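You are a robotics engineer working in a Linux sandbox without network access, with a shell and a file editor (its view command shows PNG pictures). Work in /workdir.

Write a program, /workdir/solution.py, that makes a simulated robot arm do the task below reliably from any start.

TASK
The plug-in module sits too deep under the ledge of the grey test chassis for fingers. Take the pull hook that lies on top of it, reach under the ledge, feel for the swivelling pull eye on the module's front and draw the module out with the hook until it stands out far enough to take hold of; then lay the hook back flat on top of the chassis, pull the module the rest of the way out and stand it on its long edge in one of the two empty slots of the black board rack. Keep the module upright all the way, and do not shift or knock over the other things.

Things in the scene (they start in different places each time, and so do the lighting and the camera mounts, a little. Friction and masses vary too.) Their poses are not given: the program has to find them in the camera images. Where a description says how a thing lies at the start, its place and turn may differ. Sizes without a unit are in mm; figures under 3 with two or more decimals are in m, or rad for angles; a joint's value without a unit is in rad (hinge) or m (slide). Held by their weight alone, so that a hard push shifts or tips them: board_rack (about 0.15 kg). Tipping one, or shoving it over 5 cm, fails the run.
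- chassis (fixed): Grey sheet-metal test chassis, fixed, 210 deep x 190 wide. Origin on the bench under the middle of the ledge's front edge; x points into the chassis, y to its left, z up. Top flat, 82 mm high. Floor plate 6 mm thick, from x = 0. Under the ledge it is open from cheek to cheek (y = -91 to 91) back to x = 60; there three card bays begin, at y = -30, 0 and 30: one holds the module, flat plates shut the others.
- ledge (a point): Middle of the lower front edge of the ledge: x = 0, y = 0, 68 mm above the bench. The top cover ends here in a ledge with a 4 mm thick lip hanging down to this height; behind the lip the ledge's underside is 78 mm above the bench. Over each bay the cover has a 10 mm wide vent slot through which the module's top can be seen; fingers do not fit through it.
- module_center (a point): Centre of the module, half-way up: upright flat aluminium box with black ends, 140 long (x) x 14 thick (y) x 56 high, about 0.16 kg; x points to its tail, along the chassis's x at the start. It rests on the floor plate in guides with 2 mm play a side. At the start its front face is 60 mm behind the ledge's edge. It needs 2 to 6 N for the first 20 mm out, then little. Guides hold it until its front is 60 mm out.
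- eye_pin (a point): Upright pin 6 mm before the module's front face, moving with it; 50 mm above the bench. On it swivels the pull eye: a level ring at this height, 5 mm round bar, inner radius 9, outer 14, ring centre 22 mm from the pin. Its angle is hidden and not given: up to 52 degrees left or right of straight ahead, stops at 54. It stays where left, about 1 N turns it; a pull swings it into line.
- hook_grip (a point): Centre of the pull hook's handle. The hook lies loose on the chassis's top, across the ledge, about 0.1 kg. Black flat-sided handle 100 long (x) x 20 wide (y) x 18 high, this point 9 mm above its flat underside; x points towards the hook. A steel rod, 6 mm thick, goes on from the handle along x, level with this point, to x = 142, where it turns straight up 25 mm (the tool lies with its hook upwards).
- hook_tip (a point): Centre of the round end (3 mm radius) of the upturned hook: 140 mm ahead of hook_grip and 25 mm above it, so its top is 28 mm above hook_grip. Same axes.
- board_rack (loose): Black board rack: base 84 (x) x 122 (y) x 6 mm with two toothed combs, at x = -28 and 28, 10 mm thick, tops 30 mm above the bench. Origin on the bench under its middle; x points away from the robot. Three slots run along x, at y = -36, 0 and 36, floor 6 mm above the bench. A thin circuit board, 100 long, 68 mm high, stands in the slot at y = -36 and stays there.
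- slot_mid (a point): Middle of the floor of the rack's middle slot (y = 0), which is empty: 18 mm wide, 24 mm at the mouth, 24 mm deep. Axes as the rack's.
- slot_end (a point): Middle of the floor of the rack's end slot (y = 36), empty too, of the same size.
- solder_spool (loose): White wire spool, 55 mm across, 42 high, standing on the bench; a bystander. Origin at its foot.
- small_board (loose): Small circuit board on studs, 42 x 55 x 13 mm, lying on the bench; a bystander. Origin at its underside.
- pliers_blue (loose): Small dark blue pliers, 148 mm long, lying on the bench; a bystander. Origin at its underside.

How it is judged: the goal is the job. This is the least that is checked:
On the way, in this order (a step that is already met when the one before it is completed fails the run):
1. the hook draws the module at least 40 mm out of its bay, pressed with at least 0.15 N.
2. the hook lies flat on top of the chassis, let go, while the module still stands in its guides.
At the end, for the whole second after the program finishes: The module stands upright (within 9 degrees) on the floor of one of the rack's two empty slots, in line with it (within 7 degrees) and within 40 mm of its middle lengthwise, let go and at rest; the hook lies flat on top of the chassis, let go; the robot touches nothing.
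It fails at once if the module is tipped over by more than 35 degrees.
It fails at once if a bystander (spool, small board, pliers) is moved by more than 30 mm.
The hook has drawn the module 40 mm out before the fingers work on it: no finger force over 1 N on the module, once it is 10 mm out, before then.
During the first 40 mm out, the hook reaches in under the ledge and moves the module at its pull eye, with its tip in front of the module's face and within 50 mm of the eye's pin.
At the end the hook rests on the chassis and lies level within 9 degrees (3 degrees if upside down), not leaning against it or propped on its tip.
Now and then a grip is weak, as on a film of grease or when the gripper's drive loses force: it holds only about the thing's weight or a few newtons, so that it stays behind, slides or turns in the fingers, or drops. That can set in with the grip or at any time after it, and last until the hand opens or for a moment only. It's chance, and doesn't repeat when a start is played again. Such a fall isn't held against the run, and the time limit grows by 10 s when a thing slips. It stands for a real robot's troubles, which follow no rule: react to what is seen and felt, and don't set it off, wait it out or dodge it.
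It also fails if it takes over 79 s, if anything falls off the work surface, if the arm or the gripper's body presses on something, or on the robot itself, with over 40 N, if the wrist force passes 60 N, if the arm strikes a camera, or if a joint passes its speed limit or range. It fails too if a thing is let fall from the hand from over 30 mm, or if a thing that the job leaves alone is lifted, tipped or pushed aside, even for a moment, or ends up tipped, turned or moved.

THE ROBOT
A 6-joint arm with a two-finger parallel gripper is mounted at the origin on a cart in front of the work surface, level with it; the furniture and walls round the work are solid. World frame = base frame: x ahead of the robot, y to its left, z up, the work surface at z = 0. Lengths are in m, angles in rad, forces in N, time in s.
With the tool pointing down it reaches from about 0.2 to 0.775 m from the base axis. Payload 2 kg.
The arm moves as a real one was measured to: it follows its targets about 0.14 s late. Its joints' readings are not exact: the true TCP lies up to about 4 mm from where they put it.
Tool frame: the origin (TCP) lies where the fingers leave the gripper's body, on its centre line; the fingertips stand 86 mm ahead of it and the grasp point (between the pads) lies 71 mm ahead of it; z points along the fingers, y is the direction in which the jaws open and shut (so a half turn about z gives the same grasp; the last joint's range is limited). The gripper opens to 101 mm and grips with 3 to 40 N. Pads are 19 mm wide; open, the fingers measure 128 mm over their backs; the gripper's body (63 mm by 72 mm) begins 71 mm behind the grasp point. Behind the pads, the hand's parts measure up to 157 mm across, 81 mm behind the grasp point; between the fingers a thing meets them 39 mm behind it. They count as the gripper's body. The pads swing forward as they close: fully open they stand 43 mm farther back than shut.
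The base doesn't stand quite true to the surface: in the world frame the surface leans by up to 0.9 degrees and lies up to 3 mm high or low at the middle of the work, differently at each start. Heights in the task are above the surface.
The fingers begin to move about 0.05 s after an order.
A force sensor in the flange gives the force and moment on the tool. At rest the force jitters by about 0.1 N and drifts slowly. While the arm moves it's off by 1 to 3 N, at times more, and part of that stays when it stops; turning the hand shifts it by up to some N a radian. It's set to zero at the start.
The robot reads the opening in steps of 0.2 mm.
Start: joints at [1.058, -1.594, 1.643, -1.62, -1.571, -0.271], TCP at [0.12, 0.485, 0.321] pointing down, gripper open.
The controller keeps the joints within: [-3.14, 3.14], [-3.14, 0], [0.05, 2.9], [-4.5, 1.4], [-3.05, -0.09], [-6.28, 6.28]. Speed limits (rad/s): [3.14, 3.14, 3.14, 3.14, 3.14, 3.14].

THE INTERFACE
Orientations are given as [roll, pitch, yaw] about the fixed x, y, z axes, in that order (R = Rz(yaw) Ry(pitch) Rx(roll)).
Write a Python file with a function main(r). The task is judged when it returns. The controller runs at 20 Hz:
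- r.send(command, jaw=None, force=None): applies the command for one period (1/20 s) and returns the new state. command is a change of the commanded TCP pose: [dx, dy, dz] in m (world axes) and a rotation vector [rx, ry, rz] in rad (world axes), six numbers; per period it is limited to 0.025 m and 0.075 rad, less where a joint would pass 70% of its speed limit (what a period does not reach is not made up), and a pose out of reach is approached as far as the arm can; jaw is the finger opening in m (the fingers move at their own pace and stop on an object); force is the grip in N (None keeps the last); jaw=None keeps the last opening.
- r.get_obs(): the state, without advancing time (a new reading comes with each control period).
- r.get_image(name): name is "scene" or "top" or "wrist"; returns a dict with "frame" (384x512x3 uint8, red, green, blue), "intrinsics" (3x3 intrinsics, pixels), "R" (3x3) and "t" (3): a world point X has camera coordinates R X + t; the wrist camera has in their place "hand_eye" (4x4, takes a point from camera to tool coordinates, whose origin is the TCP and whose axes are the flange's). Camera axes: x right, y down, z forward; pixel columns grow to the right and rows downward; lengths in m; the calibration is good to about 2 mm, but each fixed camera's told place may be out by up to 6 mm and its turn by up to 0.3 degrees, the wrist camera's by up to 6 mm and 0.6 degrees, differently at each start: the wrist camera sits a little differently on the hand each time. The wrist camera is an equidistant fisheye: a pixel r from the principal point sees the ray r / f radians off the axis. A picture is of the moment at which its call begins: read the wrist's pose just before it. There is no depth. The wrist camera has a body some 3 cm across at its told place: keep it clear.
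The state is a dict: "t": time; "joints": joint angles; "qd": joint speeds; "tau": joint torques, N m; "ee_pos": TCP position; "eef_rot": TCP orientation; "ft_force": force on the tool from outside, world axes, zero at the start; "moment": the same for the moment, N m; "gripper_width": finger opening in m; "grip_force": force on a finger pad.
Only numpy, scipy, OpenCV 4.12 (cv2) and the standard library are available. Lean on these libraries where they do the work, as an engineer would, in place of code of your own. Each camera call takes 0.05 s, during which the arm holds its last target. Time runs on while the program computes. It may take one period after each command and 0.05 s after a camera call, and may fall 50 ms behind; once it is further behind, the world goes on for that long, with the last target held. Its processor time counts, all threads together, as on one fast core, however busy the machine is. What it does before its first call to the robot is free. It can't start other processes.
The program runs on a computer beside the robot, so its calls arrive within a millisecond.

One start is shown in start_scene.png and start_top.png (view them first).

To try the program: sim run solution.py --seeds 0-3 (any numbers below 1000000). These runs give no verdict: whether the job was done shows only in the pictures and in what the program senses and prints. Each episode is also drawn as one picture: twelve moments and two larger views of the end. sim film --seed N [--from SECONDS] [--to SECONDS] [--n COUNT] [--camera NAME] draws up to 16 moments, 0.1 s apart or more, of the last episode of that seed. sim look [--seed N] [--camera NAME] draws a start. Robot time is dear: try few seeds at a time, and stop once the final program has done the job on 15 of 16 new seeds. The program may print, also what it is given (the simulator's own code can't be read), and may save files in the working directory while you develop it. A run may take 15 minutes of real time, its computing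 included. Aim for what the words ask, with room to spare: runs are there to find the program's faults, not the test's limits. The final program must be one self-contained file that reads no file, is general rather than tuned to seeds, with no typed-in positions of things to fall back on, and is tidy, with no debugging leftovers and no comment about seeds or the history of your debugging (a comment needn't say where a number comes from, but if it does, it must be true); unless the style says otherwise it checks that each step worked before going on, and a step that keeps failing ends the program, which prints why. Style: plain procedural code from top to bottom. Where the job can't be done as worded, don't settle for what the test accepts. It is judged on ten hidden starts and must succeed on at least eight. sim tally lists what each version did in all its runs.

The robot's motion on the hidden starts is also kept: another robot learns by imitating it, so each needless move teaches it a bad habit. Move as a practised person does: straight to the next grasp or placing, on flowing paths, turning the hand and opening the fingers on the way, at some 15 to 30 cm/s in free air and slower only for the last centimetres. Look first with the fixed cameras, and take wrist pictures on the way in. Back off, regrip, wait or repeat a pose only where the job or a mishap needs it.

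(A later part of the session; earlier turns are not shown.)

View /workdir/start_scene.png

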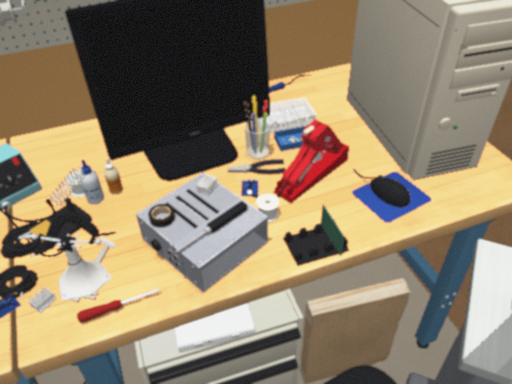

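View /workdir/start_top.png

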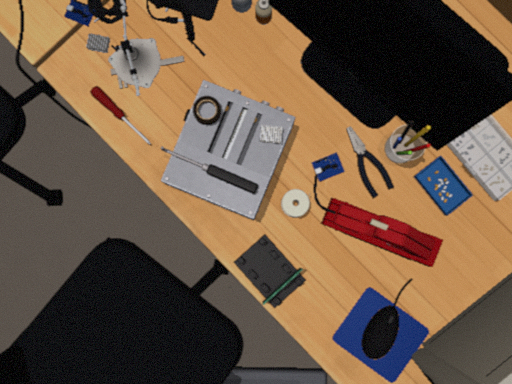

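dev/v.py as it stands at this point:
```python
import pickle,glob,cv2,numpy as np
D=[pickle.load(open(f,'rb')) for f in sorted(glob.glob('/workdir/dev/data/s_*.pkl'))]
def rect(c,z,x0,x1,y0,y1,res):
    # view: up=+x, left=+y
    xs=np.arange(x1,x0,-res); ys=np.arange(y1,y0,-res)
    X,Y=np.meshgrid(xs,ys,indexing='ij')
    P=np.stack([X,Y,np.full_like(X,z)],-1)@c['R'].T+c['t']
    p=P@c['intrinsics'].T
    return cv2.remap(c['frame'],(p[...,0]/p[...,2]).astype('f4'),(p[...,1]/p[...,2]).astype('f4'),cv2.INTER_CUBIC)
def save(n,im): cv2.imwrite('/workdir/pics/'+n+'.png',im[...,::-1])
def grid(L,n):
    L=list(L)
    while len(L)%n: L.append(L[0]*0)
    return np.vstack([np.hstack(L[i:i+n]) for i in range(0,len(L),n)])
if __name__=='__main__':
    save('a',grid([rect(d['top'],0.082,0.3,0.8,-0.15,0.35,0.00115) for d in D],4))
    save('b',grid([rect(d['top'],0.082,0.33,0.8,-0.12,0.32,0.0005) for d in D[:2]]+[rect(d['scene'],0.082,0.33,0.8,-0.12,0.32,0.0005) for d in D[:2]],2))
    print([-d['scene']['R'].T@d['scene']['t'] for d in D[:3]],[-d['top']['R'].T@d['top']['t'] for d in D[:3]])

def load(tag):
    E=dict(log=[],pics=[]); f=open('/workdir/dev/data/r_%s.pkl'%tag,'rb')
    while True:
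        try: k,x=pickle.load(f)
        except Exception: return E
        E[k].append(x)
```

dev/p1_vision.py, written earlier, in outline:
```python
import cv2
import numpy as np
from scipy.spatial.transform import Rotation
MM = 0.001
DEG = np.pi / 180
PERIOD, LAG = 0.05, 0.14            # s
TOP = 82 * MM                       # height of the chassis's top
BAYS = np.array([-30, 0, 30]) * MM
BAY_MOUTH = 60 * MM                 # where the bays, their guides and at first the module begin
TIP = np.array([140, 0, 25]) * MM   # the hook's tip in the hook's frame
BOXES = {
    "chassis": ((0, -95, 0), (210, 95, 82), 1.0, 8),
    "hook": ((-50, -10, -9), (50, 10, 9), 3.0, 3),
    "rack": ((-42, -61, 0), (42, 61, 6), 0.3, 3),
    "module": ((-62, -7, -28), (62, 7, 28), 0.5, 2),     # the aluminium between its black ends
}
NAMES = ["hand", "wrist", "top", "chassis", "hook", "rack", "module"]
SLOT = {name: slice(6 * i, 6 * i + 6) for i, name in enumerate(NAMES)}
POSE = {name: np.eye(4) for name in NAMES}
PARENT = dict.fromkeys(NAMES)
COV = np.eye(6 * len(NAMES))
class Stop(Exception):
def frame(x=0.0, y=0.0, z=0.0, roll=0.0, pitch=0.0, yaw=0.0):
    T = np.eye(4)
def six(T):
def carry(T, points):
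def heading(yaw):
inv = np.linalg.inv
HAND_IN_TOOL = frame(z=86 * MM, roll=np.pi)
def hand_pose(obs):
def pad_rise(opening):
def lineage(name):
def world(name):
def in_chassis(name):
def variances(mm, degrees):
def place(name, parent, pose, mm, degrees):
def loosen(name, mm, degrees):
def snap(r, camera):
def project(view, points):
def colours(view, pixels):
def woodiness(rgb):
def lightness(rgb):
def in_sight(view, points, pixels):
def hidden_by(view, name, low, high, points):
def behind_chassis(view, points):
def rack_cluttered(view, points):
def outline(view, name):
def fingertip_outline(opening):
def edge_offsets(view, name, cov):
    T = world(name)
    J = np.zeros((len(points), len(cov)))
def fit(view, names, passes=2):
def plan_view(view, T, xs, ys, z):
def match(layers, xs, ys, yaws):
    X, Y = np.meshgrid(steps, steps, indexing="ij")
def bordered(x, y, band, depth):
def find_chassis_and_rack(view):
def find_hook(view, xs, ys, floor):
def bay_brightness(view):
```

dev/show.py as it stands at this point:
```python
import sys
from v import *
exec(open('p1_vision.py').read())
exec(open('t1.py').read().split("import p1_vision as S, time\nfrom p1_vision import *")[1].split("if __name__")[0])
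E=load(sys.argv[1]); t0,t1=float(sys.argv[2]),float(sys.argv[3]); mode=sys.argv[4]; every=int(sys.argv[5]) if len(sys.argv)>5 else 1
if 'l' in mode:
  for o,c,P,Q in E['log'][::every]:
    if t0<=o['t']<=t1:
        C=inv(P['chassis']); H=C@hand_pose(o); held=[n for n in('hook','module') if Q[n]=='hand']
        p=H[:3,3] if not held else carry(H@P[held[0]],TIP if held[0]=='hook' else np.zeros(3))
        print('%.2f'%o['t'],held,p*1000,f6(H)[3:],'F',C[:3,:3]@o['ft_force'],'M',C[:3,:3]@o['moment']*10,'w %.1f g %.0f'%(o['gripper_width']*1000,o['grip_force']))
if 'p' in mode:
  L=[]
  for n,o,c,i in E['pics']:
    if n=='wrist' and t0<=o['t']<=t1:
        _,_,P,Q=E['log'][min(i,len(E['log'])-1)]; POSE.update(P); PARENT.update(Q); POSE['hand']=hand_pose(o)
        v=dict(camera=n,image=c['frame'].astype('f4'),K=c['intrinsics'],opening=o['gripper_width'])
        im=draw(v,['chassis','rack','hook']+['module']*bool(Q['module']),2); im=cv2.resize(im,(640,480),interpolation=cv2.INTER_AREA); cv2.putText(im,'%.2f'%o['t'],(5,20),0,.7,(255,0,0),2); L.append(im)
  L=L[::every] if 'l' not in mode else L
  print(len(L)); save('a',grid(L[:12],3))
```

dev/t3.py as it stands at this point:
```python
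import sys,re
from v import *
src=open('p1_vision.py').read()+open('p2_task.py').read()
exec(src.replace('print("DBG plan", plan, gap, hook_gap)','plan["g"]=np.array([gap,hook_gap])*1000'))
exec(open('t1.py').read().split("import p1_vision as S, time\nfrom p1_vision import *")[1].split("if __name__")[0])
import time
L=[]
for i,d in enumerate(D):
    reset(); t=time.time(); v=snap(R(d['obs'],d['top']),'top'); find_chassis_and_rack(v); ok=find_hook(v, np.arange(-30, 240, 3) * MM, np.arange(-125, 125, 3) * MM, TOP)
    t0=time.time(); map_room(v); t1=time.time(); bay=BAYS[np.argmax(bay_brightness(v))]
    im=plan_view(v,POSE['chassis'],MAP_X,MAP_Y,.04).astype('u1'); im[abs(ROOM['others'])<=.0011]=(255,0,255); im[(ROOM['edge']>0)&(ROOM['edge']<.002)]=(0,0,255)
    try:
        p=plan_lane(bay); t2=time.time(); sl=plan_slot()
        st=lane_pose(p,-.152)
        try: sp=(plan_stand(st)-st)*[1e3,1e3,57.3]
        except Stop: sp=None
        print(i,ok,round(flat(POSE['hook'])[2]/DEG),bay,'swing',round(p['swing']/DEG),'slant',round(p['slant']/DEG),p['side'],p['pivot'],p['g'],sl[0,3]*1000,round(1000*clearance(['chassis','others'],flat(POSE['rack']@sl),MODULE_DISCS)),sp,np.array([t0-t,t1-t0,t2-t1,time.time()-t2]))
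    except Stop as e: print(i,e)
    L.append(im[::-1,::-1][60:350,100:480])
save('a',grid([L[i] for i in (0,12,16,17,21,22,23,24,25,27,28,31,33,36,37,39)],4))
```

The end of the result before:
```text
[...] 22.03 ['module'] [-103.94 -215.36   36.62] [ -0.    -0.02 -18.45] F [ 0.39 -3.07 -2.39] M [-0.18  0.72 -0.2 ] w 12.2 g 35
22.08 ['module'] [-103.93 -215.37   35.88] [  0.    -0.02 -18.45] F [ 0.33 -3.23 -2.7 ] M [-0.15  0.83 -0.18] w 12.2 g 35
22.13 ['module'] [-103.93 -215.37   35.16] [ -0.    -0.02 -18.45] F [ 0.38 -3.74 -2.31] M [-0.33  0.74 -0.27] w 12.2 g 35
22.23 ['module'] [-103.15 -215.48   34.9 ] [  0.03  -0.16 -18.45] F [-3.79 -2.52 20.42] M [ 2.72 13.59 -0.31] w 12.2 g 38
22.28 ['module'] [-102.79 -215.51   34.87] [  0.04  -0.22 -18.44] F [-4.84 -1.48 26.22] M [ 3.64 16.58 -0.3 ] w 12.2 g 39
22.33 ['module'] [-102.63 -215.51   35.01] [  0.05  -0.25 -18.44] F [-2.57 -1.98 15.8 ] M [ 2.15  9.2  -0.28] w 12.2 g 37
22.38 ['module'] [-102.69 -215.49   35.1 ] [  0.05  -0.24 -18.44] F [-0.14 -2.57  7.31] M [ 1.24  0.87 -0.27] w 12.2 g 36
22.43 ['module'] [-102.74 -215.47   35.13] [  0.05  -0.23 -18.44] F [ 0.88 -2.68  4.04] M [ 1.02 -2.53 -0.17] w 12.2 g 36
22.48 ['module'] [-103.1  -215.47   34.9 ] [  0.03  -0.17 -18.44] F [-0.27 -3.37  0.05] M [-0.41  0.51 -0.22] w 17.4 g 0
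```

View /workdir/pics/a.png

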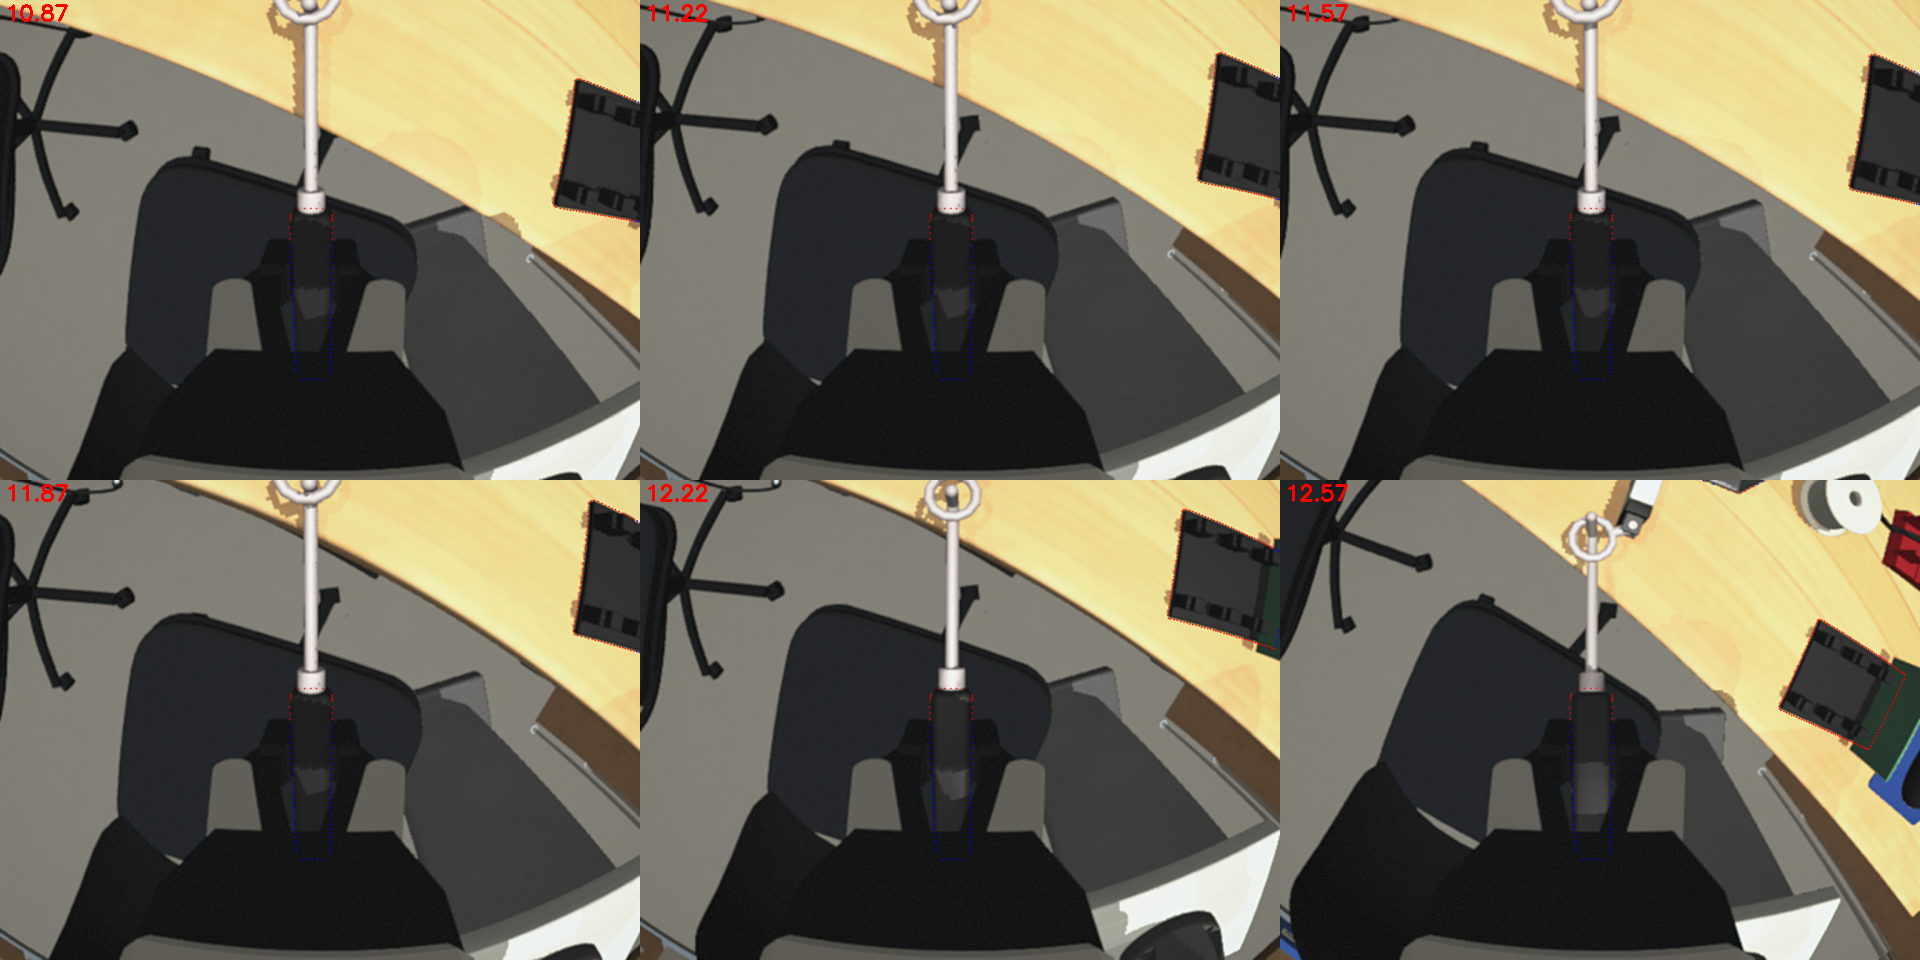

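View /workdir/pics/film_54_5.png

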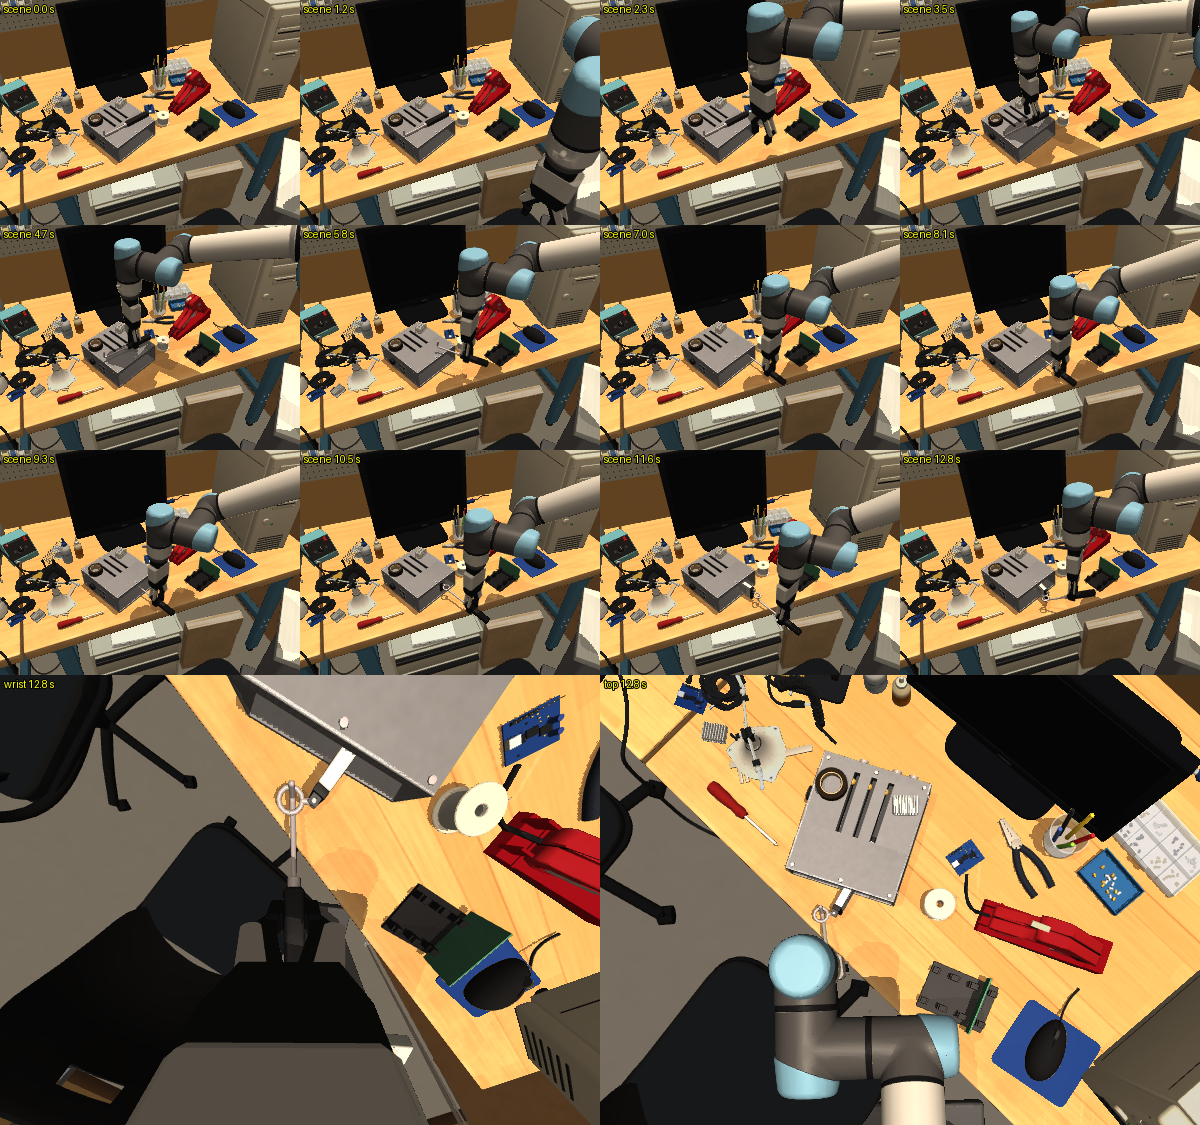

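```bash
cd /workdir/dev; python3 show.py crash5 3.4 4.6 l 1; python3 show.py crash5 7.6 10.4 l 1; cat > t6.py <<'E'
import sys
from v import *
exec(open('p1_vision.py').read()+open('p2_task.py').read())
exec(open('t1.py').read().split("import p1_vision as S, time\nfrom p1_vision import *")[1].split("if __name__")[0])
L=[]
for tag in sys.argv[1:]:
  E=load(tag); k=0; print(tag)
  for n,o,c,i in E['pics']:
    _,_,P,Q=E['log'][min(i,len(E['log'])-1)]; POSE.update(P); PARENT.update(Q); POSE['hand']=hand_pose(o)
    if n=='wrist' and o['t']<11:
        H0=inv(HAND_IN_TOOL)@c['hand_eye']
        print(' %.2f'%o['t'],f6(POSE['chassis']),np.r_[(POSE['wrist']-H0)[:3,3]*1000,f6(POSE['wrist']@inv(H0))[3:]])
    if Q['hook']=='hand':
        k+=1
        if k in (1,3,8,13):
            v=dict(camera=n,image=c['frame'].astype('f4'),K=c['intrinsics'],opening=o['gripper_width'])
            im=draw(v,['hook','hand'],4)
            for p in project(v,carry(world('hook'),np.array([[.14,0,.025],[.14,0,0],[.1,.003,0],[.1,-.003,0]]))): cv2.circle(im,tuple(((p+.5)*4).astype(int).tolist()),3,(0,160,0),-1)
            L.append(im[:950,880:1120])
save('a',grid(L,8))
E
python3 t6.py crash5 48863
```

View /workdir/pics/a.png

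```text
3.42 [] [ 53.95 -22.83 118.15] [-0.03  0.03 80.75] F [-0.08 -0.02 -0.23] M [ 0.38 -0.64 -0.11] w 42.0 g 0
3.47 [] [ 53.33 -23.33 110.25] [ 0.01  0.04 80.78] F [ 0.4  -0.65 -1.44] M [-0.26 -1.    0.37] w 42.0 g 0
3.52 [] [ 52.87 -23.71 104.33] [ 0.04  0.05 80.82] F [ 1.01  0.49 -0.6 ] M [ 0.06 -0.39  0.08] w 42.0 g 0
3.57 [] [ 52.64 -23.94 100.23] [ 0.04  0.04 80.84] F [1.51 0.36 0.14] M [ 0.11 -0.41  0.12] w 42.0 g 0
3.62 [] [ 52.52 -24.08  97.22] [ 0.03  0.03 80.86] F [ 0.67 -0.12 -0.01] M [-0.21 -0.57  0.16] w 42.0 g 0
3.67 [] [ 52.45 -24.19  94.72] [ 0.01  0.02 80.87] F [ 1.45  0.47 -0.13] M [-0.1  -0.86  0.17] w 42.0 g 0
3.72 [] [ 52.39 -24.25  92.47] [ 0.01  0.01 80.88] F [1.4 0.5 0.3] M [ 0.02 -0.48  0.12] w 42.0 g 0
3.77 [] [ 52.37 -24.31  90.39] [ 0.    0.01 80.88] F [ 1.34 -0.64  0.33] M [-0.38 -0.41  0.38] w 42.0 g 0
3.82 [] [ 52.35 -24.31  88.59] [-0.    0.01 80.89] F [ 1.44 -0.14 -0.3 ] M [-0.21 -0.79  0.28] w 42.0 g 0
3.87 [] [ 52.25 -24.36  87.13] [ 0.01  0.01 80.89] F [ 1.28 -0.14  0.09] M [-0.39 -0.2   0.14] w 42.0 g 0
3.92 [] [ 52.23 -24.39  86.3 ] [ 0.01  0.01 80.89] F [ 1.29 -0.08 -0.  ] M [-0.21 -0.68  0.23] w 42.0 g 0
3.97 [] [ 52.24 -24.39  85.85] [ 0.01  0.01 80.89] F [0.86 0.03 0.73] M [-0.14 -0.31  0.11] w 36.9 g 0
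4.02 [] [ 52.24 -24.39  85.64] [ 0.    0.01 80.89] F [1.32 0.1  0.57] M [-0.17 -0.39  0.23] w 30.6 g 0
4.07 [] [ 52.25 -24.38  85.56] [ 0.    0.   80.89] F [ 1.13 -0.01  0.85] M [-0.11 -0.44  0.24] w 24.3 g 0
4.12 [] [ 52.3  -24.38  85.62] [-0.01  0.   80.89] F [-1.69 -1.17  8.03] M [-2.94  8.14  0.08] w 18.9 g 26
4.17 [] [ 52.45 -24.34  85.88] [-0.04 -0.01 80.9 ] F [ 0.64 -0.41  4.04] M [-0.99  1.35  0.3 ] w 18.3 g 37
4.22 [] [ 52.44 -24.33  85.87] [-0.04 -0.01 80.89] F [ 0.71 -0.54  4.04] M [-0.89  1.7   0.22] w 18.3 g 37
4.27 ['hook'] [ 70.6   89.15 115.99] [-0.04 -0.01 80.9 ] F [ 0.77 -0.43  3.65] M [-0.81  1.41  0.25] w 18.3 g 37
4.32 ['hook'] [ 70.6   89.14 116.02] [-0.04 -0.01 80.89] F [ 1.44 -0.23  1.65] M [ 0.14 -1.36  0.33] w 18.3 g 36
4.37 ['hook'] [ 70.46  89.08 116.15] [-0.01  0.   80.89] F [ 1.49  0.   -1.14] M [ 0.12 -0.57  0.22] w 18.3 g 36
4.42 ['hook'] [ 70.3   89.06 116.95] [ 0.03  0.02 80.89] F [ 1.77  0.4  -1.02] M [ 0.16 -0.62  0.32] w 18.3 g 36
4.52 ['hook'] [ 70.59  89.07 120.35] [-0.05  0.05 80.88] F [ 1.35  0.37 -1.17] M [ 0.54 -1.28  0.19] w 18.3 g 36
4.57 ['hook'] [ 70.53  88.94 122.24] [-0.04  0.05 80.76] F [ 1.78  0.43 -1.65] M [ 0.48 -1.46  0.23] w 18.3 g 36
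7.62 ['hook'] [ 42.49 -62.35  51.8 ] [-0.01 -0.02 -0.01] F [ 5.86 -2.48 -1.7 ] M [-1.4  -3.91 -1.59] w 18.0 g 44
7.67 ['hook'] [ 42.39 -60.4   51.82] [-0.01 -0.02 -0.01] F [ 5.3  -1.81 -1.48] M [-1.32 -3.91 -1.4 ] w 18.0 g 44
7.72 ['hook'] [ 42.27 -58.4   51.82] [-0.01 -0.02 -0.  ] F [ 5.56 -1.96 -1.34] M [-1.37 -3.75 -1.28] w 18.0 g 44
7.77 ['hook'] [ 42.15 -56.42  51.84] [-0.01 -0.01 -0.  ] F [ 6.19 -1.25 -1.05] M [-0.9  -3.77 -1.65] w 18.0 g 44
7.82 ['hook'] [ 42.05 -54.45  51.83] [-0.01 -0.01 -0.  ] F [ 5.55 -1.68 -2.19] M [-1.36 -3.84 -1.53] w 18.0 g 44
7.87 ['hook'] [ 41.92 -52.45  51.83] [-0.01 -0.01 -0.  ] F [ 6.02 -2.05 -1.65] M [-1.31 -3.85 -1.53] w 18.0 g 44
7.92 ['hook'] [ 41.8  -50.47  51.83] [-0.01 -0.01 -0.  ] F [ 6.16 -1.82 -1.15] M [-1.14 -3.54 -1.4 ] w 18.0 g 44
7.97 ['hook'] [ 41.68 -48.47  51.83] [-0.01 -0.01 -0.  ] F [ 6.37 -0.83 -1.36] M [-0.79 -3.98 -1.74] w 18.0 g 44
8.02 ['hook'] [ 41.58 -46.48  51.86] [-0.01 -0.01 -0.  ] F [ 6.28 -0.82 -1.25] M [-0.92 -4.03 -1.67] w 18.0 g 44
8.07 ['hook'] [ 41.44 -44.47  51.83] [-0.01 -0.   -0.  ] F [ 6.31 -1.53 -0.89] M [-0.96 -3.78 -1.53] w 18.0 g 44
8.12 ['hook'] [ 41.34 -42.51  51.85] [-0.01 -0.   -0.  ] F [ 6.03 -2.42 -1.32] M [-2.5  -4.63 -1.92] w 18.0 g 44
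8.17 ['hook'] [ 41.26 -40.59  51.88] [-0.01 -0.01 -0.01] F [ 5.9  -2.39 -0.7 ] M [-2.64 -4.59 -2.  ] w 18.0 g 44
8.22 ['hook'] [ 41.15 -38.74  51.86] [-0.01 -0.01 -0.01] F [ 6.13 -2.4  -1.85] M [-2.47 -4.94 -2.27] w 18.0 g 44
8.27 ['hook'] [ 41.14 -37.39  51.84] [-0.01 -0.02 -0.01] F [ 6.41 -2.34 -1.21] M [-4.32 -5.94 -2.94] w 18.0 g 44
8.32 ['hook'] [ 41.15 -36.66  51.45] [-0.02 -0.03 -0.01] F [ 6.97 -2.5  -0.35] M [-4.25 -6.57 -2.96] w 18.0 g 44
8.37 ['hook'] [ 41.21 -36.22  50.36] [-0.01 -0.04 -0.01] F [ 7.44 -2.63 -0.1 ] M [-4.33 -7.26 -3.14] w 18.0 g 44
8.47 ['hook'] [ 41.14 -35.91  46.45] [-0.02 -0.02 -0.02] F [ 6.87 -1.86 -0.44] M [-3.91 -6.62 -3.06] w 18.0 g 44
8.52 ['hook'] [ 41.13 -35.74  44.63] [-0.02 -0.03 -0.02] F [ 6.99 -2.63 -0.22] M [-4.52 -7.37 -3.27] w 18.0 g 44
8.57 ['hook'] [ 40.76 -35.09  42.62] [-0.02 -0.02 -0.03] F [ 7.49 -2.38 -1.12] M [-5.23 -7.31 -3.14] w 18.0 g 44
8.62 ['hook'] [ 39.86 -33.56  41.04] [-0.03 -0.   -0.04] F [ 6.56 -2.5  -1.45] M [-5.4  -6.16 -3.  ] w 18.0 g 44
8.67 ['hook'] [ 38.59 -31.3   40.06] [-0.03  0.02 -0.03] F [ 7.38 -2.55 -2.02] M [-4.9  -5.11 -3.12] w 18.0 g 44
8.72 ['hook'] [ 37.27 -28.83  39.57] [-0.03  0.03 -0.03] F [ 7.53 -2.85 -2.59] M [-4.88 -4.21 -3.26] w 18.0 g 44
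8.82 ['hook'] [ 35.06 -24.3   39.43] [-0.01  0.02 -0.  ] F [ 5.5  -1.35 -0.9 ] M [-0.5  -3.45 -1.5 ] w 18.0 g 44
8.87 ['hook'] [ 34.44 -23.07  39.95] [-0.01  0.02  0.  ] F [ 6.45 -1.63 -1.65] M [-1.   -4.09 -1.66] w 18.0 g 44
8.92 ['hook'] [ 34.04 -22.29  41.14] [-0.01  0.02  0.  ] F [ 5.96 -1.47 -1.9 ] M [-1.01 -3.85 -1.66] w 18.0 g 44
8.97 ['hook'] [ 33.82 -21.85  42.87] [-0.01  0.02  0.  ] F [ 6.03 -1.55 -1.53] M [-1.06 -3.95 -1.67] w 18.0 g 44
9.02 ['hook'] [ 33.77 -21.64  44.81] [-0.01  0.01  0.  ] F [ 5.19 -1.3  -1.46] M [-0.99 -3.64 -1.4 ] w 18.0 g 44
9.07 ['hook'] [ 33.73 -21.52  46.71] [-0.  0.  0.] F [ 6.06 -1.14 -1.29] M [-0.5  -4.2  -1.78] w 18.0 g 44
9.17 ['hook'] [ 33.85 -21.41  49.97] [-0.02 -0.04 -0.  ] F [ 5.88 -0.87 -0.44] M [-0.74 -3.95 -1.81] w 18.0 g 44
9.22 ['hook'] [ 33.8  -21.45  51.25] [-0.02 -0.03 -0.  ] F [ 5.91 -1.16 -1.78] M [-0.66 -4.06 -1.75] w 18.0 g 44
9.27 ['hook'] [ 33.75 -21.48  52.91] [-0.02 -0.02 -0.  ] F [ 5.97 -0.96 -0.81] M [-0.64 -3.89 -1.7 ] w 18.0 g 44
9.32 ['hook'] [ 33.76 -21.48  54.72] [-0.01 -0.02 -0.  ] F [ 5.86 -1.55 -0.7 ] M [-1.24 -3.85 -1.52] w 18.0 g 44
9.37 ['hook'] [ 33.79 -21.43  56.18] [-0.01 -0.02 -0.  ] F [ 5.92 -1.31 -0.8 ] M [-1.23 -4.05 -1.53] w 18.0 g 44
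9.42 ['hook'] [ 33.78 -21.43  57.05] [-0.   -0.02 -0.  ] F [ 5.98 -0.98 -1.2 ] M [-0.99 -4.12 -1.65] w 18.0 g 44
9.47 ['hook'] [ 33.69 -21.44  57.49] [-0.   -0.02 -0.  ] F [ 5.98 -1.06 -1.64] M [-0.96 -4.19 -1.7 ] w 18.0 g 44
9.52 ['hook'] [ 33.33 -21.56  57.69] [-0.   -0.02 -0.  ] F [ 6.28 -1.59 -1.4 ] M [-0.94 -4.61 -1.7 ] w 18.0 g 44
9.57 ['hook'] [ 32.27 -21.81  57.71] [-0.01 -0.   -0.  ] F [ 6.28 -1.4  -1.44] M [-1.07 -4.47 -1.71] w 18.0 g 44
9.67 ['hook'] [ 29.3  -22.52  57.97] [-0.  0. -0.] F [ 6.59 -1.06 -1.08] M [-0.64 -4.31 -1.85] w 18.0 g 44
9.72 ['hook'] [ 27.74 -22.97  58.  ] [-0.   -0.   -0.01] F [ 8.01  0.15 -1.4 ] M [ 1.26 -8.16 -1.09] w 18.0 g 44
9.77 ['hook'] [ 25.66 -23.55  58.16] [ 0.   -0.03 -0.  ] F [ 9.07 -1.45 -0.25] M [  0.12 -10.97  -1.54] w 18.0 g 44
9.82 ['hook'] [ 23.04 -24.32  58.19] [ 0.   -0.04 -0.01] F [ 7.49 -0.7  -1.18] M [ 0.4  -9.78 -1.37] w 18.0 g 44
9.87 ['hook'] [ 20.27 -25.04  58.16] [ 0.   -0.03 -0.  ] F [ 7.62 -0.81 -0.61] M [ 0.28 -9.54 -1.25] w 18.0 g 44
9.97 ['hook'] [ 15.76 -26.29  58.23] [-0.01 -0.06 -0.  ] F [ 7.97 -0.87 -1.47] M [ 0.43 -9.74 -1.25] w 18.0 g 44
10.02 ['hook'] [ 13.9  -26.8   58.25] [-0.   -0.06 -0.  ] F [ 8.99 -0.93 -0.7 ] M [  0.6  -11.38  -1.41] w 18.0 g 44
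10.07 ['hook'] [ 11.53 -27.46  58.24] [-0.   -0.06 -0.  ] F [ 8.62 -0.68 -0.41] M [  0.78 -11.05  -1.21] w 18.0 g 44
10.12 ['hook'] [  8.7  -28.19  58.19] [ 0.   -0.06 -0.  ] F [ 8.28 -0.03 -1.04] M [ 1.18 -8.94 -1.35] w 18.0 g 44
10.17 ['hook'] [  5.46 -28.9   58.05] [-0.   -0.03 -0.  ] F [ 6.95 -0.97 -1.01] M [-0.35 -6.33 -1.67] w 18.0 g 44
10.22 ['hook'] [  1.84 -29.44  57.92] [-0.01 -0.01 -0.01] F [ 7.74 -1.01 -1.92] M [-0.55 -5.95 -1.84] w 18.0 g 44
10.32 ['hook'] [ -5.69 -29.84  57.88] [-0.01 -0.01  0.  ] F [ 6.8  -1.03 -1.35] M [-0.69 -6.07 -1.74] w 18.0 g 44
10.37 ['hook'] [ -9.16 -29.94  57.95] [-0.01 -0.02 -0.  ] F [ 7.28 -1.31 -0.92] M [-0.27 -7.19 -1.67] w 18.0 g 44
crash5
 2.57 [646.62 129.75  -3.32   0.39   0.06 -19.15] [-0.99  0.47  3.26 -0.15  0.12  0.01]
 2.87 [647.58 129.55  -3.26   0.39   0.03 -19.02] [-1.26  0.2   3.21 -0.21  0.13  0.13]
 3.17 [644.02 128.17  -4.61   0.46   0.03 -18.95] [-4.27  2.86  1.61 -0.25  0.17  0.2 ]
 4.42 [643.75 128.37  -4.29   0.51   0.09 -18.95] [-4.25  2.78  1.57 -0.22  0.18  0.2 ]
 4.77 [643.6  128.49  -4.18   0.49   0.1  -18.96] [-4.25  2.76  1.63 -0.21  0.17  0.2 ]
 5.12 [643.44 128.56  -4.08   0.52   0.11 -18.97] [-4.29  2.76  1.81 -0.21  0.13  0.2 ]
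 5.47 [643.52 128.56  -4.26   0.53   0.1  -18.98] [-4.39  2.74  1.76 -0.2   0.11  0.2 ]
 5.77 [643.42 128.68  -4.07   0.59   0.17 -18.97] [-4.54  2.65  1.85 -0.17  0.05  0.19]
 6.12 [643.31 128.81  -4.14   0.64   0.21 -18.98] [-4.67  2.5   1.89 -0.12  0.01  0.19]
 6.47 [643.27 128.85  -4.12   0.64   0.23 -18.98] [-4.66  2.46  1.89 -0.11  0.01  0.19]
 6.77 [643.27 128.85  -4.07   0.64   0.23 -18.97] [-4.66  2.47  1.89 -0.11  0.01  0.18]
 7.07 [643.13 129.05  -3.94   0.66   0.3  -18.97] [-4.71  2.36  1.89 -0.08 -0.    0.19]
 8.37 [643.05 128.99  -3.8    0.66   0.3  -18.96] [-4.71  2.36  1.89 -0.08 -0.    0.19]
 8.72 [643.01 128.93  -3.68   0.66   0.31 -18.96] [-4.7   2.35  1.89 -0.07  0.    0.19]
 9.07 [642.88 128.95  -3.64   0.67   0.34 -18.96] [-4.75  2.31  1.89 -0.06 -0.01  0.19]
 9.57 [642.88 128.84  -3.81   0.67   0.34 -18.95] [-4.74  2.31  1.88 -0.06 -0.01  0.19]
 9.87 [642.8  128.9   -3.86   0.68   0.36 -18.95] [-4.78  2.28  1.88 -0.05 -0.02  0.19]
 10.22 [642.85 128.9   -3.82   0.69   0.37 -18.95] [-4.8   2.29  1.88 -0.05 -0.02  0.19]
 10.57 [642.85 128.9   -3.82   0.69   0.37 -18.95] [-4.8   2.29  1.88 -0.05 -0.02  0.19]
 10.87 [642.85 128.9   -3.82   0.69   0.37 -18.95] [-4.8   2.29  1.88 -0.05 -0.02  0.19]
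48863
 2.44 [615.64 116.48  -2.14   0.56   0.08 -22.58] [ 2.64 -0.59  1.42 -0.16 -0.07  0.05]
 2.74 [614.81 120.03  -2.72   0.52  -0.19 -22.56] [ 4.49  1.03  1.88 -0.07 -0.15  0.12]
 3.04 [612.71 119.96  -5.51   0.55  -0.01 -22.56] [ 2.93  1.29 -1.09  0.05 -0.2   0.14]
 4.14 [612.02 119.83  -5.     0.56   0.04 -22.54] [ 3.26  1.09 -1.31  0.13 -0.08  0.14]
 4.49 [611.71 120.    -4.72   0.59   0.06 -22.56] [ 3.32  1.11 -1.27  0.12 -0.07  0.15]
 4.84 [611.47 120.03  -4.44   0.6    0.09 -22.57] [ 3.32  1.11 -1.12  0.13 -0.09  0.16]
 5.14 [611.13 119.86  -4.28   0.59   0.19 -22.58] [ 3.21  1.12 -1.25  0.15 -0.11  0.19]
 5.49 [610.91 119.67  -4.4    0.54   0.17 -22.58] [ 3.28  1.2  -1.42  0.15 -0.06  0.22]
 5.84 [610.82 119.69  -4.48   0.53   0.17 -22.6 ] [ 3.26  1.18 -1.44  0.16 -0.07  0.22]
 6.14 [611.06 119.9   -4.37   0.54   0.17 -22.61] [ 3.32  1.08 -1.27  0.18 -0.08  0.2 ]
 6.44 [611.05 120.05  -4.24   0.53   0.19 -22.6 ] [ 3.4   1.03 -1.25  0.19 -0.06  0.2 ]
 6.74 [611.35 120.    -4.14   0.54   0.18 -22.58] [ 3.35  1.05 -1.23  0.18 -0.07  0.2 ]
 7.04 [611.45 120.14  -4.14   0.54   0.18 -22.56] [ 3.37  1.04 -1.2   0.19 -0.07  0.21]
 8.09 [611.29 120.42  -4.12   0.55   0.17 -22.52] [ 3.41  1.11 -1.15  0.18 -0.07  0.24]
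 8.44 [611.14 120.56  -4.09   0.56   0.16 -22.5 ] [ 3.42  1.13 -1.13  0.18 -0.07  0.24]
 8.74 [611.13 120.49  -3.99   0.56   0.17 -22.49] [ 3.42  1.12 -1.13  0.18 -0.07  0.24]
 9.24 [611.   120.36  -4.03   0.56   0.17 -22.48] [ 3.43  1.11 -1.13  0.18 -0.07  0.24]
 9.59 [610.83 120.38  -3.96   0.57   0.19 -22.47] [ 3.4   1.09 -1.13  0.19 -0.07  0.24]
 9.94 [610.7  120.38  -3.94   0.57   0.18 -22.47] [ 3.41  1.1  -1.12  0.19 -0.07  0.25]
 10.24 [610.73 120.38  -3.91   0.57   0.18 -22.47] [ 3.42  1.1  -1.12  0.19 -0.07  0.25]
 10.59 [610.73 120.38  -3.91   0.57   0.18 -22.47] [ 3.42  1.1  -1.12  0.19 -0.07  0.25]
 10.89 [610.73 120.38  -3.91   0.57   0.18 -22.47] [ 3.42  1.1  -1.12  0.19 -0.07  0.25]
```

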